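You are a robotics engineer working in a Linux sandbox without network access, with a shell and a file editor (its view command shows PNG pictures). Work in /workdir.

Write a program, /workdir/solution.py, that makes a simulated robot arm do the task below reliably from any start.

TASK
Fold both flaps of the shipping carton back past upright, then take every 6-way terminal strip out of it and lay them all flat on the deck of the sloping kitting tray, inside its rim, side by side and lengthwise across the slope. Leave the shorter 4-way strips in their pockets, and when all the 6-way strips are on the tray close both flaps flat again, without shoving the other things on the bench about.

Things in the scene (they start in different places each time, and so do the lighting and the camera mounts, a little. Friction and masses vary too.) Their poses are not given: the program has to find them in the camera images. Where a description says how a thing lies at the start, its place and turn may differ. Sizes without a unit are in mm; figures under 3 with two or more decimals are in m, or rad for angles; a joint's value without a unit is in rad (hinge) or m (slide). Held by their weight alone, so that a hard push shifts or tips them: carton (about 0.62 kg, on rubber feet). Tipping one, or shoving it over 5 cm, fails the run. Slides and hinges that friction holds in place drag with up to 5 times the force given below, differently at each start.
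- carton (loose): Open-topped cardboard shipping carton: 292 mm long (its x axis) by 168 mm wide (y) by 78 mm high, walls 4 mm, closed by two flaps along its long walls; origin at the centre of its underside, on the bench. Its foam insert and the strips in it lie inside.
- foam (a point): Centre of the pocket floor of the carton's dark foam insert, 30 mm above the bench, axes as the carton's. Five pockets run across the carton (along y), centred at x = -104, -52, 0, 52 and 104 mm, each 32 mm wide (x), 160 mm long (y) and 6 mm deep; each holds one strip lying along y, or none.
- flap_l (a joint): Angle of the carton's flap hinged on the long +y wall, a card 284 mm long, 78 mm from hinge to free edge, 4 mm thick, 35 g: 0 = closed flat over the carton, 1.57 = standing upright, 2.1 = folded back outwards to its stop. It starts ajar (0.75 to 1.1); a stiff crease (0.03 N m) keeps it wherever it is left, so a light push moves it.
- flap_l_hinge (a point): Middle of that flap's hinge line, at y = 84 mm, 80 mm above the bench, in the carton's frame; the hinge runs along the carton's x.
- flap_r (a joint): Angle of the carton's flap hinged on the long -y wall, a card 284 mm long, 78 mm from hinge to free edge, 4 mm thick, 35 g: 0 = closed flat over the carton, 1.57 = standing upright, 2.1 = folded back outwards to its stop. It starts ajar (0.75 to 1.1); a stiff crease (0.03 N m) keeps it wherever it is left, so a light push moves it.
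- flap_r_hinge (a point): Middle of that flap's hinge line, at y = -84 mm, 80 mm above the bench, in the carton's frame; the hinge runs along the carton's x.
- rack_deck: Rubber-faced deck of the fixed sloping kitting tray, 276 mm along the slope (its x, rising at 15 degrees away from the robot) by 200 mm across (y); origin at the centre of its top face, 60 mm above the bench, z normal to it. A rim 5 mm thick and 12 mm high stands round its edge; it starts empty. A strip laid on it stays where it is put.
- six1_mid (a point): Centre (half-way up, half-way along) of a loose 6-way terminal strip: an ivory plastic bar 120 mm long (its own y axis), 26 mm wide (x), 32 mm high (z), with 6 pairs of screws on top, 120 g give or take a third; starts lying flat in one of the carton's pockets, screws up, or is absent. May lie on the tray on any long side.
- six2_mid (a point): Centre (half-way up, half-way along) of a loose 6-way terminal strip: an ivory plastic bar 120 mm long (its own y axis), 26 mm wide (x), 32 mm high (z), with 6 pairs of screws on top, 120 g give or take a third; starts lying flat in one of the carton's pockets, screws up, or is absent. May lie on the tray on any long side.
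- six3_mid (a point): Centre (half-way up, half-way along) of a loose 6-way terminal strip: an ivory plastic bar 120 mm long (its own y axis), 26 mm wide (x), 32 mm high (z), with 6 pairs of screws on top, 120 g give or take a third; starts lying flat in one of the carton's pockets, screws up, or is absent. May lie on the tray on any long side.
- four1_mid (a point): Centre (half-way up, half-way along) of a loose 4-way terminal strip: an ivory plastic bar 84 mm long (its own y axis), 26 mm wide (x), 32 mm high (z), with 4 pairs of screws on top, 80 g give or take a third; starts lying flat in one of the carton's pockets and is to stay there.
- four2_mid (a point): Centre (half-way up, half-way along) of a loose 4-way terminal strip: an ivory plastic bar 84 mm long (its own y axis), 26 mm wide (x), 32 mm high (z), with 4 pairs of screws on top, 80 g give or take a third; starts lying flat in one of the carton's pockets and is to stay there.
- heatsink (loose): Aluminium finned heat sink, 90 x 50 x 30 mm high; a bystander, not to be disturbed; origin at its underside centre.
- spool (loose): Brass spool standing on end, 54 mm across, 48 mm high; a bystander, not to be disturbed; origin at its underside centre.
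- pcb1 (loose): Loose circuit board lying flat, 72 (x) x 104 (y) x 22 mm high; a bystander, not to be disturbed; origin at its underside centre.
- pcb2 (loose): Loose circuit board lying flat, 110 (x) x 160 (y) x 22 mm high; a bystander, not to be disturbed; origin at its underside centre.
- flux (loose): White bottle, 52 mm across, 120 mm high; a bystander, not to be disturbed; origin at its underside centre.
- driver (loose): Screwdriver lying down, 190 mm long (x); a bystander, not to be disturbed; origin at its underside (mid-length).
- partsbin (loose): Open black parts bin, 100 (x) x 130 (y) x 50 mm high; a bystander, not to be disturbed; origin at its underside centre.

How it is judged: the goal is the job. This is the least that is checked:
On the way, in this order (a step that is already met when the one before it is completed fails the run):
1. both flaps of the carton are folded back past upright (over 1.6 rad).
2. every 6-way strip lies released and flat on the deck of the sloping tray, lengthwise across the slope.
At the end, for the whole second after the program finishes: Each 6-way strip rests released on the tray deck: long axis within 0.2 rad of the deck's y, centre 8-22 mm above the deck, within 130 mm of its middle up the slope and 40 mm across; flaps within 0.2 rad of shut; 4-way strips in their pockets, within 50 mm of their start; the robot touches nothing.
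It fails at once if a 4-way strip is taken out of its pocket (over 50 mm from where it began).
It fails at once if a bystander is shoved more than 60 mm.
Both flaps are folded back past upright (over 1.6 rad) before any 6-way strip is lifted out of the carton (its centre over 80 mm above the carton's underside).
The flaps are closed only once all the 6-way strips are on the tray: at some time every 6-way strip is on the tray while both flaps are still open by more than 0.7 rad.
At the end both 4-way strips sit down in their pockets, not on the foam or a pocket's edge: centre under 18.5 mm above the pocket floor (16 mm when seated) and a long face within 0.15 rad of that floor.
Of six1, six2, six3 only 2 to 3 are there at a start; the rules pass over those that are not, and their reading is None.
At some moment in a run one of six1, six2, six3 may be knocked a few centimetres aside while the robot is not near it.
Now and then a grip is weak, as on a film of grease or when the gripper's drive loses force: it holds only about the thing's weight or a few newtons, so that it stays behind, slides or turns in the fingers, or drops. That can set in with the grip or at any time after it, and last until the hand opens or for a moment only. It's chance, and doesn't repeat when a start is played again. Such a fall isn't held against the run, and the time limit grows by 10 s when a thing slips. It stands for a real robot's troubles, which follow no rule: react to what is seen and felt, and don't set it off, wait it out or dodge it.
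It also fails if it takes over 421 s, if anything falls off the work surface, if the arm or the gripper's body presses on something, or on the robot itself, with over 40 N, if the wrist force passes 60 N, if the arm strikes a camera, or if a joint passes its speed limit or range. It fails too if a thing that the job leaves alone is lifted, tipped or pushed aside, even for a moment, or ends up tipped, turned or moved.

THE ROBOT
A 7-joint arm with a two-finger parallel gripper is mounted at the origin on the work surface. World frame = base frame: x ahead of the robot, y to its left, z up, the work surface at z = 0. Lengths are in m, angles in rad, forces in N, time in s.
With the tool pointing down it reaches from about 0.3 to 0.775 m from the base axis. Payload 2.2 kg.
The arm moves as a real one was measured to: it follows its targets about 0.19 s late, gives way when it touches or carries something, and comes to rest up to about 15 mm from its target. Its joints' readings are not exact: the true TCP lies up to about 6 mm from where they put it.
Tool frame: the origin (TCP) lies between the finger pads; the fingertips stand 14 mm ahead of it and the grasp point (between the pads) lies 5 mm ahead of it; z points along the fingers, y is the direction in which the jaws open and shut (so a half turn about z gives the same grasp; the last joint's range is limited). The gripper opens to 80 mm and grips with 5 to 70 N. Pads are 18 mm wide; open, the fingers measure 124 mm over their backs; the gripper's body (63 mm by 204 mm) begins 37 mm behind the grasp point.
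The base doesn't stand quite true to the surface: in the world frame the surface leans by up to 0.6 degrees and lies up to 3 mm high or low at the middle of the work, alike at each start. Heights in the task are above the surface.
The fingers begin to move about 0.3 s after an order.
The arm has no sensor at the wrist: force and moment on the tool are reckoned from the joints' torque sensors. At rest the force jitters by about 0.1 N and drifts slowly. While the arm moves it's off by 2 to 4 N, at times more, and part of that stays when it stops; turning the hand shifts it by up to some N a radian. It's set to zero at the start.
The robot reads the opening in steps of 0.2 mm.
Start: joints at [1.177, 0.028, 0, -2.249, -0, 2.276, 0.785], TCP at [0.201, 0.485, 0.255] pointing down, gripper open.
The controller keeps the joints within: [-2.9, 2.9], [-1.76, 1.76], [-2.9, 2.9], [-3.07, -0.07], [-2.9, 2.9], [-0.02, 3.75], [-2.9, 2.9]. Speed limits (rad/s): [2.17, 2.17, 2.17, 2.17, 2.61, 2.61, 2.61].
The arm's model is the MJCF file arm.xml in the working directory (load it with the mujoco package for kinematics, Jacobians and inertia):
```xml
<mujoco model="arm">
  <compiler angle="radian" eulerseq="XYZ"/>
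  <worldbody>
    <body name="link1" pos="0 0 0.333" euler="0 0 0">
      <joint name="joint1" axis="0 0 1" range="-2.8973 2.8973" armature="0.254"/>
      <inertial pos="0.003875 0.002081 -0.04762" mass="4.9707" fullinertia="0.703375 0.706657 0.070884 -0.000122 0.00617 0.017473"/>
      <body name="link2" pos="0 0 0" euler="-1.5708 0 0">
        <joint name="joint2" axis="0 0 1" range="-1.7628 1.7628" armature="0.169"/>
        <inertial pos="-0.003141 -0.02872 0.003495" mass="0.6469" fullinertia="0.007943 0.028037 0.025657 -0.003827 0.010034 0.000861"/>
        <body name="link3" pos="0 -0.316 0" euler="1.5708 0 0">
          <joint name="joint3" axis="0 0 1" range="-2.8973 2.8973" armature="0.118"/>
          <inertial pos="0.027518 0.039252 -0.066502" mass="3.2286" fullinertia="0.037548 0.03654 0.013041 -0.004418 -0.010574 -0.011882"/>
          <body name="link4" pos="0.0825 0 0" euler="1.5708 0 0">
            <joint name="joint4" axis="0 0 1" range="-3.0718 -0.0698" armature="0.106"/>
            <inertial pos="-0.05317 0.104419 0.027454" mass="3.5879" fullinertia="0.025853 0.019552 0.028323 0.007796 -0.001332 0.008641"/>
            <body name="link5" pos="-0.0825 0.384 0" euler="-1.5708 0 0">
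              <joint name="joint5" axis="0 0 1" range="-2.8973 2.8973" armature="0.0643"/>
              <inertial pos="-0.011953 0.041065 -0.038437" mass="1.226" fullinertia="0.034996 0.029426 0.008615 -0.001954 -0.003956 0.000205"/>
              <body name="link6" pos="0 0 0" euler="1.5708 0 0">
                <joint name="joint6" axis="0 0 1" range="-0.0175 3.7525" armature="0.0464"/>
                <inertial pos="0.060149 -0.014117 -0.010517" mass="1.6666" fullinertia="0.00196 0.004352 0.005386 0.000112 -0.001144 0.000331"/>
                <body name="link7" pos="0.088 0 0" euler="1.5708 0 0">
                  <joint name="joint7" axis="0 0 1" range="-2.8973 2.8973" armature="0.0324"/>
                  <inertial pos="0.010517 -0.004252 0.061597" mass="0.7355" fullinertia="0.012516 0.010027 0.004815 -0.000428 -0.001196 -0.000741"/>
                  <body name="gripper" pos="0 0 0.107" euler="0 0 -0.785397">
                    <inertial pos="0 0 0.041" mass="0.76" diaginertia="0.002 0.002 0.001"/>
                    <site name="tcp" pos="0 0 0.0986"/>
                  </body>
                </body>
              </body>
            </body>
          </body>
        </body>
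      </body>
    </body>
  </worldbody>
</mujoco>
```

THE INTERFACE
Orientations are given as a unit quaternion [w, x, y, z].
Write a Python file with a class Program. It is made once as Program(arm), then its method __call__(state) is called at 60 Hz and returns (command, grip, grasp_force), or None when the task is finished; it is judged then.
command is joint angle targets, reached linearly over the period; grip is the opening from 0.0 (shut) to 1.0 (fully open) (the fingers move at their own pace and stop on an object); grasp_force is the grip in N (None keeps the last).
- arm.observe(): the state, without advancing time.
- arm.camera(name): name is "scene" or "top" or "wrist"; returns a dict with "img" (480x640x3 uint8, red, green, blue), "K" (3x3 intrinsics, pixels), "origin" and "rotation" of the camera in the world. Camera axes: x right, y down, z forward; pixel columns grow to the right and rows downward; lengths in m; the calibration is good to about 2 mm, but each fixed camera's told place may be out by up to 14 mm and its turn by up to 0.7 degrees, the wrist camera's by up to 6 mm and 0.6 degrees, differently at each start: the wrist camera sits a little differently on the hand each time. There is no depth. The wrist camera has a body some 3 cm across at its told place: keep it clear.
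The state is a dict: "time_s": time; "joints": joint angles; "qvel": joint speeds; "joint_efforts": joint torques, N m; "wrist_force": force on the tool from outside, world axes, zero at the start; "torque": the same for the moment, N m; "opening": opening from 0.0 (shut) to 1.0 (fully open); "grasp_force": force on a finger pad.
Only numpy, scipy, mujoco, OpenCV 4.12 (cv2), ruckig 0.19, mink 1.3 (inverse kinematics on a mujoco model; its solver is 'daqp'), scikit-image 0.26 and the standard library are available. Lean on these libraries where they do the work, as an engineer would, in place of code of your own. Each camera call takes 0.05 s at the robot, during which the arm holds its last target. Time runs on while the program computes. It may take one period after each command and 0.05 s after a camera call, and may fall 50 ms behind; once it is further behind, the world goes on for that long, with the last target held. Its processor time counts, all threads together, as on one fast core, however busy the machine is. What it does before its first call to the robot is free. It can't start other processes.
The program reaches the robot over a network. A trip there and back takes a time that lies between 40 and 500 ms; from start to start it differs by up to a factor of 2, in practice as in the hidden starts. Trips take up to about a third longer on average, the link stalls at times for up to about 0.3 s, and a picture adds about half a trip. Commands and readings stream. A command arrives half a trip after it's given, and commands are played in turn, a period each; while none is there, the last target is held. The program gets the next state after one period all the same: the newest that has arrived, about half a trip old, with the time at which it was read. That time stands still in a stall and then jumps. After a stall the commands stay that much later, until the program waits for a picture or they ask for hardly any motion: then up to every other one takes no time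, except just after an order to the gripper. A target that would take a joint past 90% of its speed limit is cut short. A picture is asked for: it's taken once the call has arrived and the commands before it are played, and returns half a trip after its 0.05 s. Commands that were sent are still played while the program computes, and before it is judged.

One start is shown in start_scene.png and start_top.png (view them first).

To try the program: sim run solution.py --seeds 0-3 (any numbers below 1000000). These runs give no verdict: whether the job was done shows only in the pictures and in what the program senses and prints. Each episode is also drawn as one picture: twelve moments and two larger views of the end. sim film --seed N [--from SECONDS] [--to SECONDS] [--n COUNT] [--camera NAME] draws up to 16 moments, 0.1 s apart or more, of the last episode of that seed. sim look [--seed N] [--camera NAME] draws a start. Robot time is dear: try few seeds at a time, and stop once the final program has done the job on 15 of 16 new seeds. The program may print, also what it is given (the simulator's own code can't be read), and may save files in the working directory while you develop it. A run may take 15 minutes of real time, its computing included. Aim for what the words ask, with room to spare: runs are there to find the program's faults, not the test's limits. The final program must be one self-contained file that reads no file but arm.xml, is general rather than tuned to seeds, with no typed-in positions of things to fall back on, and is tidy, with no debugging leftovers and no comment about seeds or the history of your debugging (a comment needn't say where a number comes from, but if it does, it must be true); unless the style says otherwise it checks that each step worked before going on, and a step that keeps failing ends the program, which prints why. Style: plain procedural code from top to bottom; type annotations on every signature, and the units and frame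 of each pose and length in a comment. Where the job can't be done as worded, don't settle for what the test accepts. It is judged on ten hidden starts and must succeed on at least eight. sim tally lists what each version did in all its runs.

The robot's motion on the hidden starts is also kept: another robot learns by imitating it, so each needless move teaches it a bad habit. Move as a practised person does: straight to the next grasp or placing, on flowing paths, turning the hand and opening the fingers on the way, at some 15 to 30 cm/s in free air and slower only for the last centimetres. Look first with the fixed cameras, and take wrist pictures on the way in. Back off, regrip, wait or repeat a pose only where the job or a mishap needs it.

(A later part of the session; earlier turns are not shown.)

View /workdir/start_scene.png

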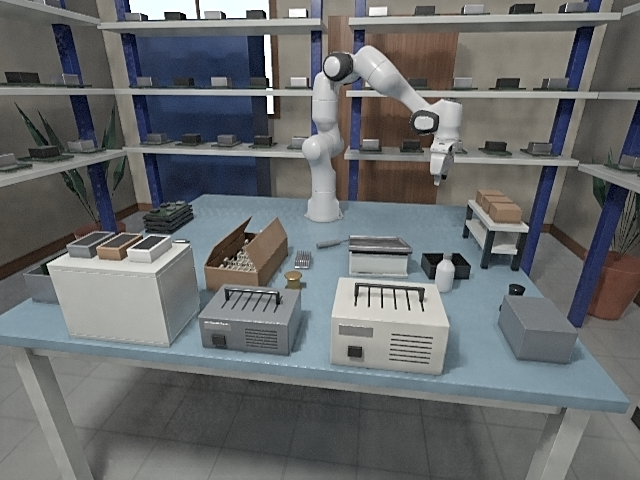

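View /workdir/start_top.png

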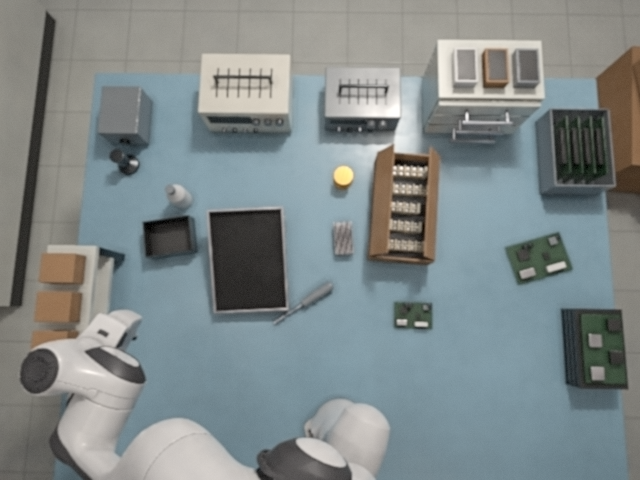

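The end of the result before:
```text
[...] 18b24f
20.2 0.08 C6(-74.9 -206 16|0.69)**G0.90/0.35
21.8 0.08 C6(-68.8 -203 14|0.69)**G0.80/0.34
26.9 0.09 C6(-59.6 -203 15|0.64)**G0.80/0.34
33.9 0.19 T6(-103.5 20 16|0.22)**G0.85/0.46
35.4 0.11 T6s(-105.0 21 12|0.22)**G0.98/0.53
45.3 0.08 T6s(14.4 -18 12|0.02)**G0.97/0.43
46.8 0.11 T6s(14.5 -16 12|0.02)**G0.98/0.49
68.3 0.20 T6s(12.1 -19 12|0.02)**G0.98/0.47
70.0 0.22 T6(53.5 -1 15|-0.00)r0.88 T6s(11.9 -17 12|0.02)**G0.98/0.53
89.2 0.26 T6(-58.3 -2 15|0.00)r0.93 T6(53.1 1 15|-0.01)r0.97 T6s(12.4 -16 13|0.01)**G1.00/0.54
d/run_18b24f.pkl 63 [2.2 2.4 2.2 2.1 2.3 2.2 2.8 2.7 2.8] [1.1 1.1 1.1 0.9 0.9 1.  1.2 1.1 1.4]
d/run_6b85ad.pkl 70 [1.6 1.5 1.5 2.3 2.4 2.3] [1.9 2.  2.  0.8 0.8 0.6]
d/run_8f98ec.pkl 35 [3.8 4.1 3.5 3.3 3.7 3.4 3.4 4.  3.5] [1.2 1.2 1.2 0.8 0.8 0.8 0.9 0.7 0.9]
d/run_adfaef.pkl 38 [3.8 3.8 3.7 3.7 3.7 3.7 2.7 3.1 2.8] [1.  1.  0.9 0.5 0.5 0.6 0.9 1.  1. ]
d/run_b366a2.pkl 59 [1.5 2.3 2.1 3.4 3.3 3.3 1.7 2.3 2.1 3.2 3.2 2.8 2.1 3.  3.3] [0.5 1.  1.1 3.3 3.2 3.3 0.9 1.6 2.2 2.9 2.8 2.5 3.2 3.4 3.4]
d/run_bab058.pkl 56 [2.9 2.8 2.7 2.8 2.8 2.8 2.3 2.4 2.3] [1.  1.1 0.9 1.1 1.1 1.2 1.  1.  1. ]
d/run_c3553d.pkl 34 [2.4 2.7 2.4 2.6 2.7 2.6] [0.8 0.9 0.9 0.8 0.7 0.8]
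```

```bash
cd /workdir && cat -n solution.py | sed -n 1,420p
```

```bash
cd /workdir && cat -n solution.py | sed -n 421,780p
```

```bash
cd /workdir && cat -n solution.py | sed -n 781,1200p; cat hook.py inj.py
```

```text
     1	"""Open the carton, lay its 6-way terminal strips on the kitting tray and close it again.
     2	
     3	Lengths are in m, angles in rad, forces in N and times in s. A pose is a 4x4 matrix, in the
     4	world (= robot base) frame unless its comment names another. The steps that move the robot are
     5	generators: each value they yield is the command for one control period.
     6	"""
     7	from collections.abc import Callable, Generator
     8	from dataclasses import dataclass, field
     9	from itertools import product
    10	from typing import Any
    11	
    12	import cv2
    13	import mink
    14	import mujoco
    15	import numpy as np
    16	from scipy.ndimage import map_coordinates
    17	from scipy.optimize import minimize
    18	from scipy.spatial.transform import Rotation
    19	
    20	Array = np.ndarray
    21	Box = tuple[Array, Array]  # pose of the centre, half sizes (m) along its own axes
    22	Waypoint = tuple[Array, float]  # tool pose in the world, speed (m/s) on the way there
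    23	Command = tuple[Array, float, float]  # joint targets (rad), opening (0..1), grip (N)
    24	Step = Generator[Command, None, Any]
    25	
    26	# The things, in m, each in its own frame.
    27	POCKET_FLOOR = 0.030  # above the carton's underside
    28	HINGE_Y, HINGE_Z = 0.084, 0.080  # flap hinges in the carton frame (y is mirrored)
    29	FLAP_WIDTH, CARD = 0.078, 0.004  # hinge to free edge; thickness of flaps and walls
    30	FLAP_STOP = 2.1  # rad
    31	SIX_WAY, FOUR_WAY = 0.120, 0.084  # strip lengths (y)
    32	STRIP_WIDTH, STRIP_HEIGHT = 0.026, 0.032  # x and z, screws up
    33	RIB_PITCH = 0.018  # along y, of the ribs that part the pairs of screws
    34	DECK_HEIGHT, SLOPE = 0.060, np.radians(15)  # deck centre above the bench; rad
    35	
    36	# The hand, in m in the tool frame.
    37	STROKE = 0.080
    38	REACH = 0.775  # from the base axis, pointing down
    39	TIP = 0.014  # fingertips along z
    40	PAD = 0.009  # half a pad's width along x
    41	# Edges on the camera's side of the +y finger, measured in wrist pictures: the two ends (y is
    42	# counted from the pad's face), the direction across the edge, and whether that side is brighter.
    43	FINGER_EDGES = [
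    44	    ((0.0097, 0.0093, 0.0077), (0.0097, 0.0089, -0.0063), (0, 1, 0), True),
    45	    ((0.0097, 0.0081, -0.0063), (0.0007, 0.0086, -0.0063), (0, 1, 0), True),
    46	    ((0.0097, 0.0010, 0.0077), (0.0097, 0.0090, 0.0077), (0, 0, 1), False),
    47	    ((0.0097, 0.0145, 0.0077), (0.0097, 0.0142, -0.0063), (0, 1, 0), False),
    48	]
    49	
    50	# A model of how the arm follows its targets: springs and dampers in the joints and at the
    51	# flange (SI units), and joint friction (N m) with the part of it that is the same both ways.
    52	JOINT_SPRING = np.diag([40.0, 30, 50, 25, 35, 25, 10])
    53	JOINT_DAMPER = np.diag([4.0, 6, 5, 5, 3, 2, 1])
    54	FLANGE_SPRING = np.diag([750.0, 750, 750, 15, 15, 15])
    55	FLANGE_DAMPER = np.diag([37.0, 37, 37, 2, 2, 2])
    56	FRICTION = np.array([0.77, 1.17, 0.72, 0.95, 0.12, 0.57, 0.29])
    57	FRICTION_BIAS = np.array([0, -1.7, 0, 1.4, 0, 0.27, 0])
    58	
    59	# How the job is done.
    60	PERIOD = 1 / 60  # s
    61	FAST, PUSH = 0.27, 0.13  # m/s: in free air, moving a flap
    62	SLOW, CREEP = 0.08, 0.025  # m/s: the last centimetres, setting a strip down
    63	TURN_RATE, JOINT_SPEED = 1.1, 1.2  # rad/s, of the hand and of any joint
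    64	TRAVEL_Z = 0.21  # m, TCP height in the world at which a held strip clears the open flaps
    65	GRIP = 40.0  # N
    66	BUMP = 16.0  # N, a change of wrist force that means the hand has run into something
    67	READY = 0.036  # m, gap between the pads on the way to a strip
    68	SLOT_PITCH = 0.050  # m, between strips along the deck's x
    69	TRIES = 3
    70	
    71	
    72	class Failure(Exception):
    73	    """A step that keeps failing; the message says why."""
    74	
    75	
    76	@dataclass
    77	class View:
    78	    """A picture and where it was taken from."""
    79	    img: Array
    80	    K: Array  # intrinsics, pixels
    81	    pose: Array  # the camera in the world
    82	    hand: list[Box] = field(default_factory=list)  # what blocks the picture, in the world
    83	
    84	
    85	@dataclass
    86	class Strip:
    87	    """A terminal strip as seen."""
    88	    pose: Array  # centre in the world, y along the strip, z out of its upper face
    89	    size: Array  # m along those axes
    90	    rough: bool = False  # located by its outline only, not by its ribs
    91	
    92	
    93	@dataclass
    94	class Scene:
    95	    """What is known of the things on the bench."""
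    96	    carton: Array  # x, y, z (m, world) and yaw of its underside, then the +y and -y flap angles
    97	    tray: Array  # x, y, z (m, world) and yaw of the deck's centre
    98	    overhead: Array  # m, world: where the overhead camera put the deck's centre
    99	    strips: list[Strip] = field(default_factory=list)  # those in the latest search
   100	    slots: list[float] = field(default_factory=list)  # m, deck x of the strips laid so far
   101	
   102	
   103	@dataclass
   104	class Robot:
   105	    """The arm's latest state, its calibration and the motion last commanded."""
   106	    arm: Any
   107	    plan: mink.Configuration  # where the arm is meant to be
   108	    probe: mink.Configuration  # scratch model for forward kinematics
   109	    tasks: list[mink.Task]
   110	    state: dict[str, Any] = field(default_factory=dict)
   111	    tool: Array = field(default_factory=lambda: np.eye(4))  # TCP pose last ordered, world
   112	    gap: float = STROKE  # m, ordered between the pads
   113	    last_felt: Array = field(default_factory=lambda: np.zeros(3))  # m, world: TCP at the last grip
   114	    mount: Array = field(default_factory=lambda: np.eye(4))  # wrist camera in the tool frame
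   115	    offsets: Array = field(default_factory=lambda: np.zeros(7))  # rad, true minus read angles
   116	    speed: Array = field(default_factory=lambda: np.zeros(7))  # rad/s, planned
   117	    sliding: Array = field(default_factory=lambda: np.zeros(7))  # -1..1, way each joint last ran
   118	    lead: Array = field(default_factory=lambda: np.zeros(7))  # rad, target minus plan
   119	
   120	
   121	# ---------------------------------------------------------------- geometry
   122	
   123	def pose(x: float = 0, y: float = 0, z: float = 0,
   124	         yaw: float = 0, pitch: float = 0, roll: float = 0) -> Array:
   125	    """A shift (m) followed by turns (rad) about the new z, y and x."""
   126	    quat, out = np.empty(4), np.eye(4)
   127	    mujoco.mju_euler2Quat(quat, np.array([yaw, pitch, roll], float), "zyx")
   128	    matrix = np.empty(9)
   129	    mujoco.mju_quat2Mat(matrix, quat)
   130	    out[:3, :3], out[:3, 3] = matrix.reshape(3, 3), (x, y, z)
   131	    return out
   132	
   133	
   134	def hand_down(x: float, y: float, z: float) -> Array:
   135	    """Tool pose at (x, y, z) m in a thing's frame: pointing down, jaws along x, camera at +y."""
   136	    return pose(x, y, z, np.pi / 2, 0, np.pi)
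   137	
   138	
   139	def apply(frame: Array, points: Array) -> Array:
   140	    """Points (m) given in a frame, in that frame's parent."""
   141	    return points @ frame[:3, :3].T + frame[:3, 3]
   142	
   143	
   144	def local(frame: Array, points: Array) -> Array:
   145	    """Points (m) given in a frame's parent, in that frame."""
   146	    return (points - frame[:3, 3]) @ frame[:3, :3]
   147	
   148	
   149	def box(centre: Array, *size: float) -> Box:
   150	    """A box from its pose and full sizes (m)."""
   151	    return centre, np.array(size) / 2
   152	
   153	
   154	def carton_boxes(carton: Array) -> list[Box]:
   155	    """The walls and flaps in the frame of the carton's pose; carton[6:] may add pitch and roll."""
   156	    base = pose(*carton[:4], *carton[6:])
   157	    boxes = []
   158	    for side, angle in zip((1, -1), carton[4:6]):
   159	        hinge = base @ pose(0, side * HINGE_Y, HINGE_Z, roll=-side * angle)
   160	        boxes += [box(base @ pose(side * 0.144, 0, 0.04), CARD, 0.168, 0.076),
   161	                  box(base @ pose(0, side * 0.082, 0.04), 0.292, CARD, 0.076),
   162	                  box(hinge @ pose(y=-side * FLAP_WIDTH / 2), 0.284, FLAP_WIDTH, CARD)]
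   163	    return boxes
   164	
   165	
   166	def foam_box(carton: Array) -> Box:
   167	    """The foam up to its pocket floors, in the world."""
   168	    return box(pose(*carton[:4]) @ pose(z=POCKET_FLOOR / 2), 0.284, 0.160, POCKET_FLOOR)
   169	
   170	
   171	def deck_pose(tray: Array) -> Array:
   172	    """The deck's frame in the world."""
   173	    return pose(*tray, -SLOPE)
   174	
   175	
   176	def tray_boxes(tray: Array) -> list[Box]:
   177	    """The tray below its deck and the four sides of its rim, in the world."""
   178	    deck = deck_pose(tray)
   179	    boxes = [box(deck @ pose(z=-0.05), 0.276, 0.2, 0.1)]
   180	    for side in (1, -1):
   181	        boxes += [box(deck @ pose(side * 0.1355, 0, 0.006), 0.005, 0.2, 0.012),
   182	                  box(deck @ pose(0, side * 0.0975, 0.006), 0.276, 0.005, 0.012)]
   183	    return boxes
   184	
   185	
   186	def hand_boxes(robot: Robot, gap: float) -> list[Box]:
   187	    """Fingers, body and camera in the tool frame, drawn out backwards along the way in."""
   188	    boxes = [box(pose(z=-0.132), 0.063, 0.204, 0.2),
   189	             box(robot.mount, 0.032, 0.032, 0.032),
   190	             box(pose(*robot.mount[:3, 3]) @ pose(z=-0.1), 0.032, 0.032, 0.2)]
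   191	    taper = ((0.015, TIP), (0.0175, -0.008), (0.02, -0.013), (0.022, -0.018))  # thickness from z on
   192	    for side, (thick, end) in product((1, -1), taper):
   193	        boxes.append(box(pose(0, side * (gap + thick) / 2, end - 0.025), 2 * PAD, thick, 0.05))
   194	    return boxes
   195	
   196	
   197	def clearances(tools: Array, parts: list[Box], obstacles: list[Box]) -> Array:
   198	    """For each tool pose and each part (tool frame), a lower bound on its room (m)."""
   199	    mine = tools[:, None, None] @ np.array([centre for centre, _ in parts])[:, None]
   200	    theirs = np.array([centre for centre, _ in obstacles])
   201	    my_half = np.array([half for _, half in parts])[:, None, :, None]
   202	    their_half = np.array([half for _, half in obstacles])[:, :, None]
   203	    between = (theirs - mine)[..., :3, 3:]
   204	    my_axes, their_axes = mine[..., :3, :3].swapaxes(-1, -2), theirs[..., :3, :3].swapaxes(-1, -2)
   205	    overlap = abs(my_axes @ theirs[..., :3, :3])
   206	    on_mine = abs(my_axes @ between) - my_half - overlap @ their_half
   207	    on_theirs = abs(their_axes @ between) - their_half - overlap.swapaxes(-1, -2) @ my_half
   208	    return np.maximum(on_mine, on_theirs).max((-1, -2)).min(-1)
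   209	
   210	
   211	def over_carton(scene: Scene, points: Array) -> Array:
   212	    """Which world points (m) lie within the carton's footprint."""
   213	    return (abs(local(pose(*scene.carton[:4]), points)[..., :2]) < (0.146, HINGE_Y)).all(-1)
   214	
   215	
   216	def support(scene: Scene, points: Array) -> tuple[Array, Array]:
   217	    """Height (m, world) of the bench, pocket floor or deck under points; which are over the deck."""
   218	    on_plan = local(pose(*scene.tray), points)
   219	    on_deck = (abs(on_plan[..., :2]) < (0.138 * np.cos(SLOPE), 0.1)).all(-1)
   220	    return np.where(on_deck, scene.tray[2] + on_plan[..., 0] * np.tan(SLOPE),
   221	                    scene.carton[2] + POCKET_FLOOR * over_carton(scene, points)), on_deck
   222	
   223	
   224	def is_laid(scene: Scene, strip: Strip) -> bool:
   225	    """Whether a strip lies flat on the deck, inside the rim and across the slope."""
   226	    on_deck = np.linalg.inv(deck_pose(scene.tray)) @ strip.pose
   227	    x, y, z = on_deck[:3, 3]  # m, deck frame
   228	    return (abs(x) < 0.125 and abs(y) < 0.04 and z < 0.023
   229	            and abs(on_deck[0, 1]) < 0.14 and abs(on_deck[2, 1]) < 0.08)
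   230	
   231	
   232	def laid_slots(scene: Scene) -> list[float]:
   233	    """Where (m, deck x) the latest picture shows 6-way strips laid."""
   234	    return [local(deck_pose(scene.tray), s.pose[:3, 3])[0] for s in scene.strips
   235	            if s.size[1] == SIX_WAY and is_laid(scene, s)]
   236	
   237	
   238	def unlaid(scene: Scene) -> list[Strip]:
   239	    """The 6-way strips in the latest picture that still have to be laid."""
   240	    return [s for s in scene.strips if s.size[1] == SIX_WAY and not is_laid(scene, s)]
   241	
   242	
   243	# ---------------------------------------------------------------- vision
   244	
   245	def project(view: View, points: Array) -> Array:
   246	    """Pixels (column, row) of world points (m)."""
   247	    scaled = local(view.pose, points) @ view.K.T
   248	    return scaled[..., :2] / np.maximum(scaled[..., 2:], 1e-3)
   249	
   250	
   251	def sample(image: Array, pixels: Array) -> Array:
   252	    """An image's values at fractional pixels."""
   253	    return map_coordinates(image, [pixels[..., 1], pixels[..., 0]], order=1, mode="nearest")
   254	
   255	
   256	def in_picture(pixels: Array) -> Array:
   257	    """Which pixels lie inside the picture."""
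   258	    return ((pixels > 4) & (pixels < (635, 475))).all(-1)
   259	
   260	
   261	def depths(view: View, pixels: Array, boxes: list[Box]) -> Array:
   262	    """Depth (m, camera z) at which each pixel's ray meets each box; inf where it misses."""
   263	    rays = view.pose[:3, :3] @ np.linalg.inv(view.K) @ np.c_[pixels, np.ones(len(pixels))].T
   264	    out = np.full((len(boxes), len(pixels)), np.inf)
   265	    for i, (centre, half) in enumerate(boxes):
   266	        eye, run = local(centre, view.pose[:3, 3]), centre[:3, :3].T @ rays + 1e-12
   267	        low, high = (-half - eye)[:, None] / run, (half - eye)[:, None] / run
   268	        near, far = np.minimum(low, high).max(0), np.maximum(low, high).min(0)
   269	        out[i] = np.where((near < far) & (near > 0), near, np.inf)
   270	    return out
   271	
   272	
   273	def colours(view: View) -> tuple[Array, ...]:
   274	    """Red, green and blue, smoothed and kept above zero."""
   275	    return cv2.split(cv2.GaussianBlur(view.img.astype(np.float32), (0, 0), 0.8) + 4)
   276	
   277	
   278	def cardboard(view: View) -> Array:
   279	    """How much each pixel looks like cardboard, 0..1."""
   280	    r, g, b = colours(view)
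   281	    redness = np.log(r / g)
   282	    return np.clip((redness - 0.09) / 0.08, 0, 1) * (np.log(g / b) < redness + 0.2)
   283	
   284	
   285	def ivory(view: View) -> Array:
   286	    """How much each pixel looks like a strip's plastic, 0..1."""
   287	    r, g, b = colours(view)
   288	    # Tint bleeds further than brightness, so it is weighed against the brightest pixel nearby.
   289	    yellowness = (g - b - abs(r - 1.03 * g)) / (cv2.dilate(g, np.ones((5, 5))) + 20)
   290	    dark_grey = (g < 110) & (abs(r - g) < 0.06 * g)  # foam, deck or pads: shows the light's tint
   291	    if dark_grey.any():
   292	        yellowness -= np.clip(np.median(yellowness[dark_grey]), -0.01, 0.03)
   293	    not_cardboard = np.clip((0.16 - np.log(r / g)) / 0.05, 0, 1)
   294	    mask = np.clip((yellowness - 0.015) / 0.03, 0, 1) * np.clip((g - 35) / 25, 0, 1) * not_cardboard
   295	    mask = cv2.morphologyEx(mask, cv2.MORPH_OPEN, np.ones((3, 3)))
   296	    # Bright screws and overexposed plastic have no tint: they count when they are next to ivory.
   297	    glare = np.clip((g - 150) / 50, 0, 1) * (r > b - 8) * (r > g - 2) * not_cardboard
   298	    return np.maximum(mask, glare * np.clip(cv2.blur(mask, (25, 25)) * 8 - 0.5, 0, 1))
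   299	
   300	
   301	def edge_points(half: Array) -> tuple[Array, Array]:
   302	    """Points (m, box frame) some 6 mm apart on a box's edges, and the edges' directions."""
   303	    points, directions = [], []
   304	    for axis, corner in product(range(3), product((-1, 1), repeat=2)):
   305	        count = int(half[axis] / 0.003)
   306	        along = np.linspace(-1, 1, 2 * count + 1)[1::2, None] * np.eye(3)[axis]
   307	        points.append((np.insert(corner, axis, 0) + along) * half)
   308	        directions.append(np.tile(np.eye(3)[axis], (count, 1)))
   309	    return np.vstack(points), np.vstack(directions)
   310	
   311	
   312	def fit_outline(view: View, model: Callable[[Array], list[Box]], guess: Array, spread: Array,
   313	                passes: list[tuple[Array, float]], backdrop: list[Box]) -> tuple[Array, float]:
   314	    """Fit a box model's silhouette to the picture; also return the share of it that was found.
   315	
   316	    The parameters are held near guess by their spread. Each pass is an image that is high on the
   317	    thing and drops by 1 or so at its edge, and how many pixels to search across the outline.
   318	    """
   319	    edges = [edge_points(half) for _, half in model(guess)]
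   320	
   321	    def outline(params: Array, slide: float = 0) -> Array:
   322	        return np.vstack([apply(centre, points + slide * along)
   323	                          for (centre, _), (points, along) in zip(model(params), edges)])
   324	
   325	    params, found = guess, 0.0
   326	    for image, reach in passes:
   327	        pixels = project(view, outline(params))
   328	        tangent = project(view, outline(params, 0.001)) - pixels
   329	        normal = tangent[:, ::-1] * (1, -1) / (np.linalg.norm(tangent, axis=1)[:, None] + 1e-9)
   330	
   331	        # Keep the points that have the model on one side only, and are not behind the hand.
   332	        own = model(params)
   333	        keep = np.flatnonzero(in_picture(pixels))
   334	        keep = keep[np.isinf(depths(view, pixels[keep], view.hand)).all(0)]
   335	        behind, ahead = (depths(view, pixels[keep] + way * normal[keep], own + backdrop)
   336	                         for way in (-0.7, 0.7))
   337	        behind, ahead = (d[:len(own)].min(0) < d[len(own):].min(0, initial=1e3)
   338	                         for d in (behind, ahead))
   339	        normal = (normal[keep] * np.where(behind, 1, -1)[:, None])[behind != ahead]
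   340	        keep = keep[behind != ahead]
   341	        if len(keep) < 12:
   342	            return params, 0.0
   343	
   344	        # Find the steepest drop along each outward normal.
   345	        steps = np.arange(-reach - 1, reach + 1.1, 0.5)
   346	        profile = sample(image, pixels[keep, None] + steps[:, None] * normal[:, None])
   347	        drop, steps = profile[:, :-4] - profile[:, 4:], steps[2:-2]
   348	        best = (drop * np.exp(-0.5 * (steps / reach) ** 2)).argmax(1)
   349	        edge = pixels[keep] + steps[best, None] * normal
   350	        seen = drop.max(1) > 0.12
   351	
   352	        def misses(trial: Array) -> Array:
   353	            return ((project(view, outline(trial)[keep]) - edge) * normal).sum(1)
   354	
   355	        # Reweighted Gauss-Newton, in units of the spread.
   356	        scale, miss = max(reach / 5, 0.7), misses(params)
   357	        slope = np.stack([misses(params + d) - miss for d in np.diag(spread) / 100], 1) * 100
   358	        change, prior = np.zeros(len(guess)), (params - guess) / spread
   359	        for _ in range(6):
   360	            weight = seen / (1 + ((miss + slope @ change) / scale) ** 2) / (4 * scale) ** 2
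   361	            change = -np.linalg.solve(slope.T * weight @ slope + np.eye(len(guess)),
   362	                                      slope.T @ (weight * miss) + prior)
   363	        params = params + spread * change
   364	        found = np.mean(seen & (abs(misses(params)) < 0.65 * reach))
   365	    return params, found
   366	
   367	
   368	def fit_carton(view: View, guess: Array, spread: list[float],
   369	               reaches: tuple[int, ...]) -> tuple[Array, float]:
   370	    """The carton's pose and flap angles (as in Scene.carton) from its cardboard outline."""
   371	    r, g, _ = colours(view)
   372	    mask = cv2.GaussianBlur(cardboard(view), (0, 0), 1)
   373	    passes = [(mask, reach) for reach in reaches] + [((r - g) / 25, 3)]
   374	    return fit_outline(view, carton_boxes, guess, np.array(spread), passes, [foam_box(guess)])
   375	
   376	
   377	def fit_tray(view: View, guess: Array, spread: list[float],
   378	             reaches: tuple[int, ...]) -> tuple[Array, float]:
   379	    """The tray's pose (as in Scene.tray) from the dark opening inside the top of its rim."""
   380	    darkness = -np.sqrt(colours(view)[1]) / 4
   381	    pixel = np.linalg.norm(view.pose[:3, 3] - guess[:3]) / view.K[0, 0]  # m at the tray
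   382	
   383	    def opening(params: Array) -> list[Box]:
   384	        """The last parameter is how far (m) the rim's glare spreads into the opening."""
   385	        return [box(deck_pose(params[:4]) @ pose(z=0.012),
   386	                    0.266 - 2 * params[4], 0.19 - 2 * params[4], 1e-4)]
   387	
   388	    params, found = fit_outline(view, opening, np.r_[guess, pixel / 2], np.r_[spread, pixel / 2],
   389	                                [(darkness, reach) for reach in reaches], [])
   390	    return params[:4], found
   391	
   392	
   393	def plan_grid(centre: Array, half: float, cell: float) -> Array:
   394	    """A square grid of world points (m) at z = 0, with rows along x and columns along y."""
   395	    x, y = np.mgrid[-half:half:cell, -half:half:cell]
   396	    return np.stack([x + centre[0], y + centre[1], np.zeros_like(x)], -1)
   397	
   398	
   399	def best_rectangle(plan: Array, yaws: Array,
   400	                   score: Callable[[Array], Array]) -> tuple[float, tuple[int, int], float]:
   401	    """Turn a plan-view image to each yaw and score it; the best score, its cell and its yaw."""
   402	    best = (-np.inf, (0, 0), 0.0)
   403	    for yaw in yaws:
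   404	        turn = cv2.getRotationMatrix2D((len(plan) / 2, len(plan) / 2), -np.degrees(yaw), 1)
   405	        _, value, _, at = cv2.minMaxLoc(score(cv2.warpAffine(plan, turn, plan.shape)))
   406	        if value > best[0]:
   407	            column, row = np.clip(cv2.invertAffineTransform(turn) @ (*at, 1), 0, len(plan) - 1)
   408	            best = (value, (round(row), round(column)), yaw)
   409	    return best
   410	
   411	
   412	def find_patch(top: View, mask: Array, height: float, size: tuple[float, float]) -> Array:
   413	    """x, y (m, world) and yaw of the rectangle within reach that covers most of a mask."""
   414	    cell = 0.005  # m
   415	    grid = plan_grid(np.array([0.5, 0]), 0.6, cell) + (0, 0, height)
   416	    in_reach = (np.hypot(grid[..., 0], grid[..., 1]) < 0.85) & (abs(grid[..., 1]) < grid[..., 0] * 1.6)
   417	    plan = (sample(mask, project(top, grid)) * in_reach).astype(np.float32)
   418	    window = (round(size[1] / cell) | 1, round(size[0] / cell) | 1)
   419	    _, at, yaw = best_rectangle(plan, np.arange(-0.8, 0.8, 0.04), lambda p: cv2.blur(p, window))
   420	    return np.r_[grid[at][:2], yaw]
```

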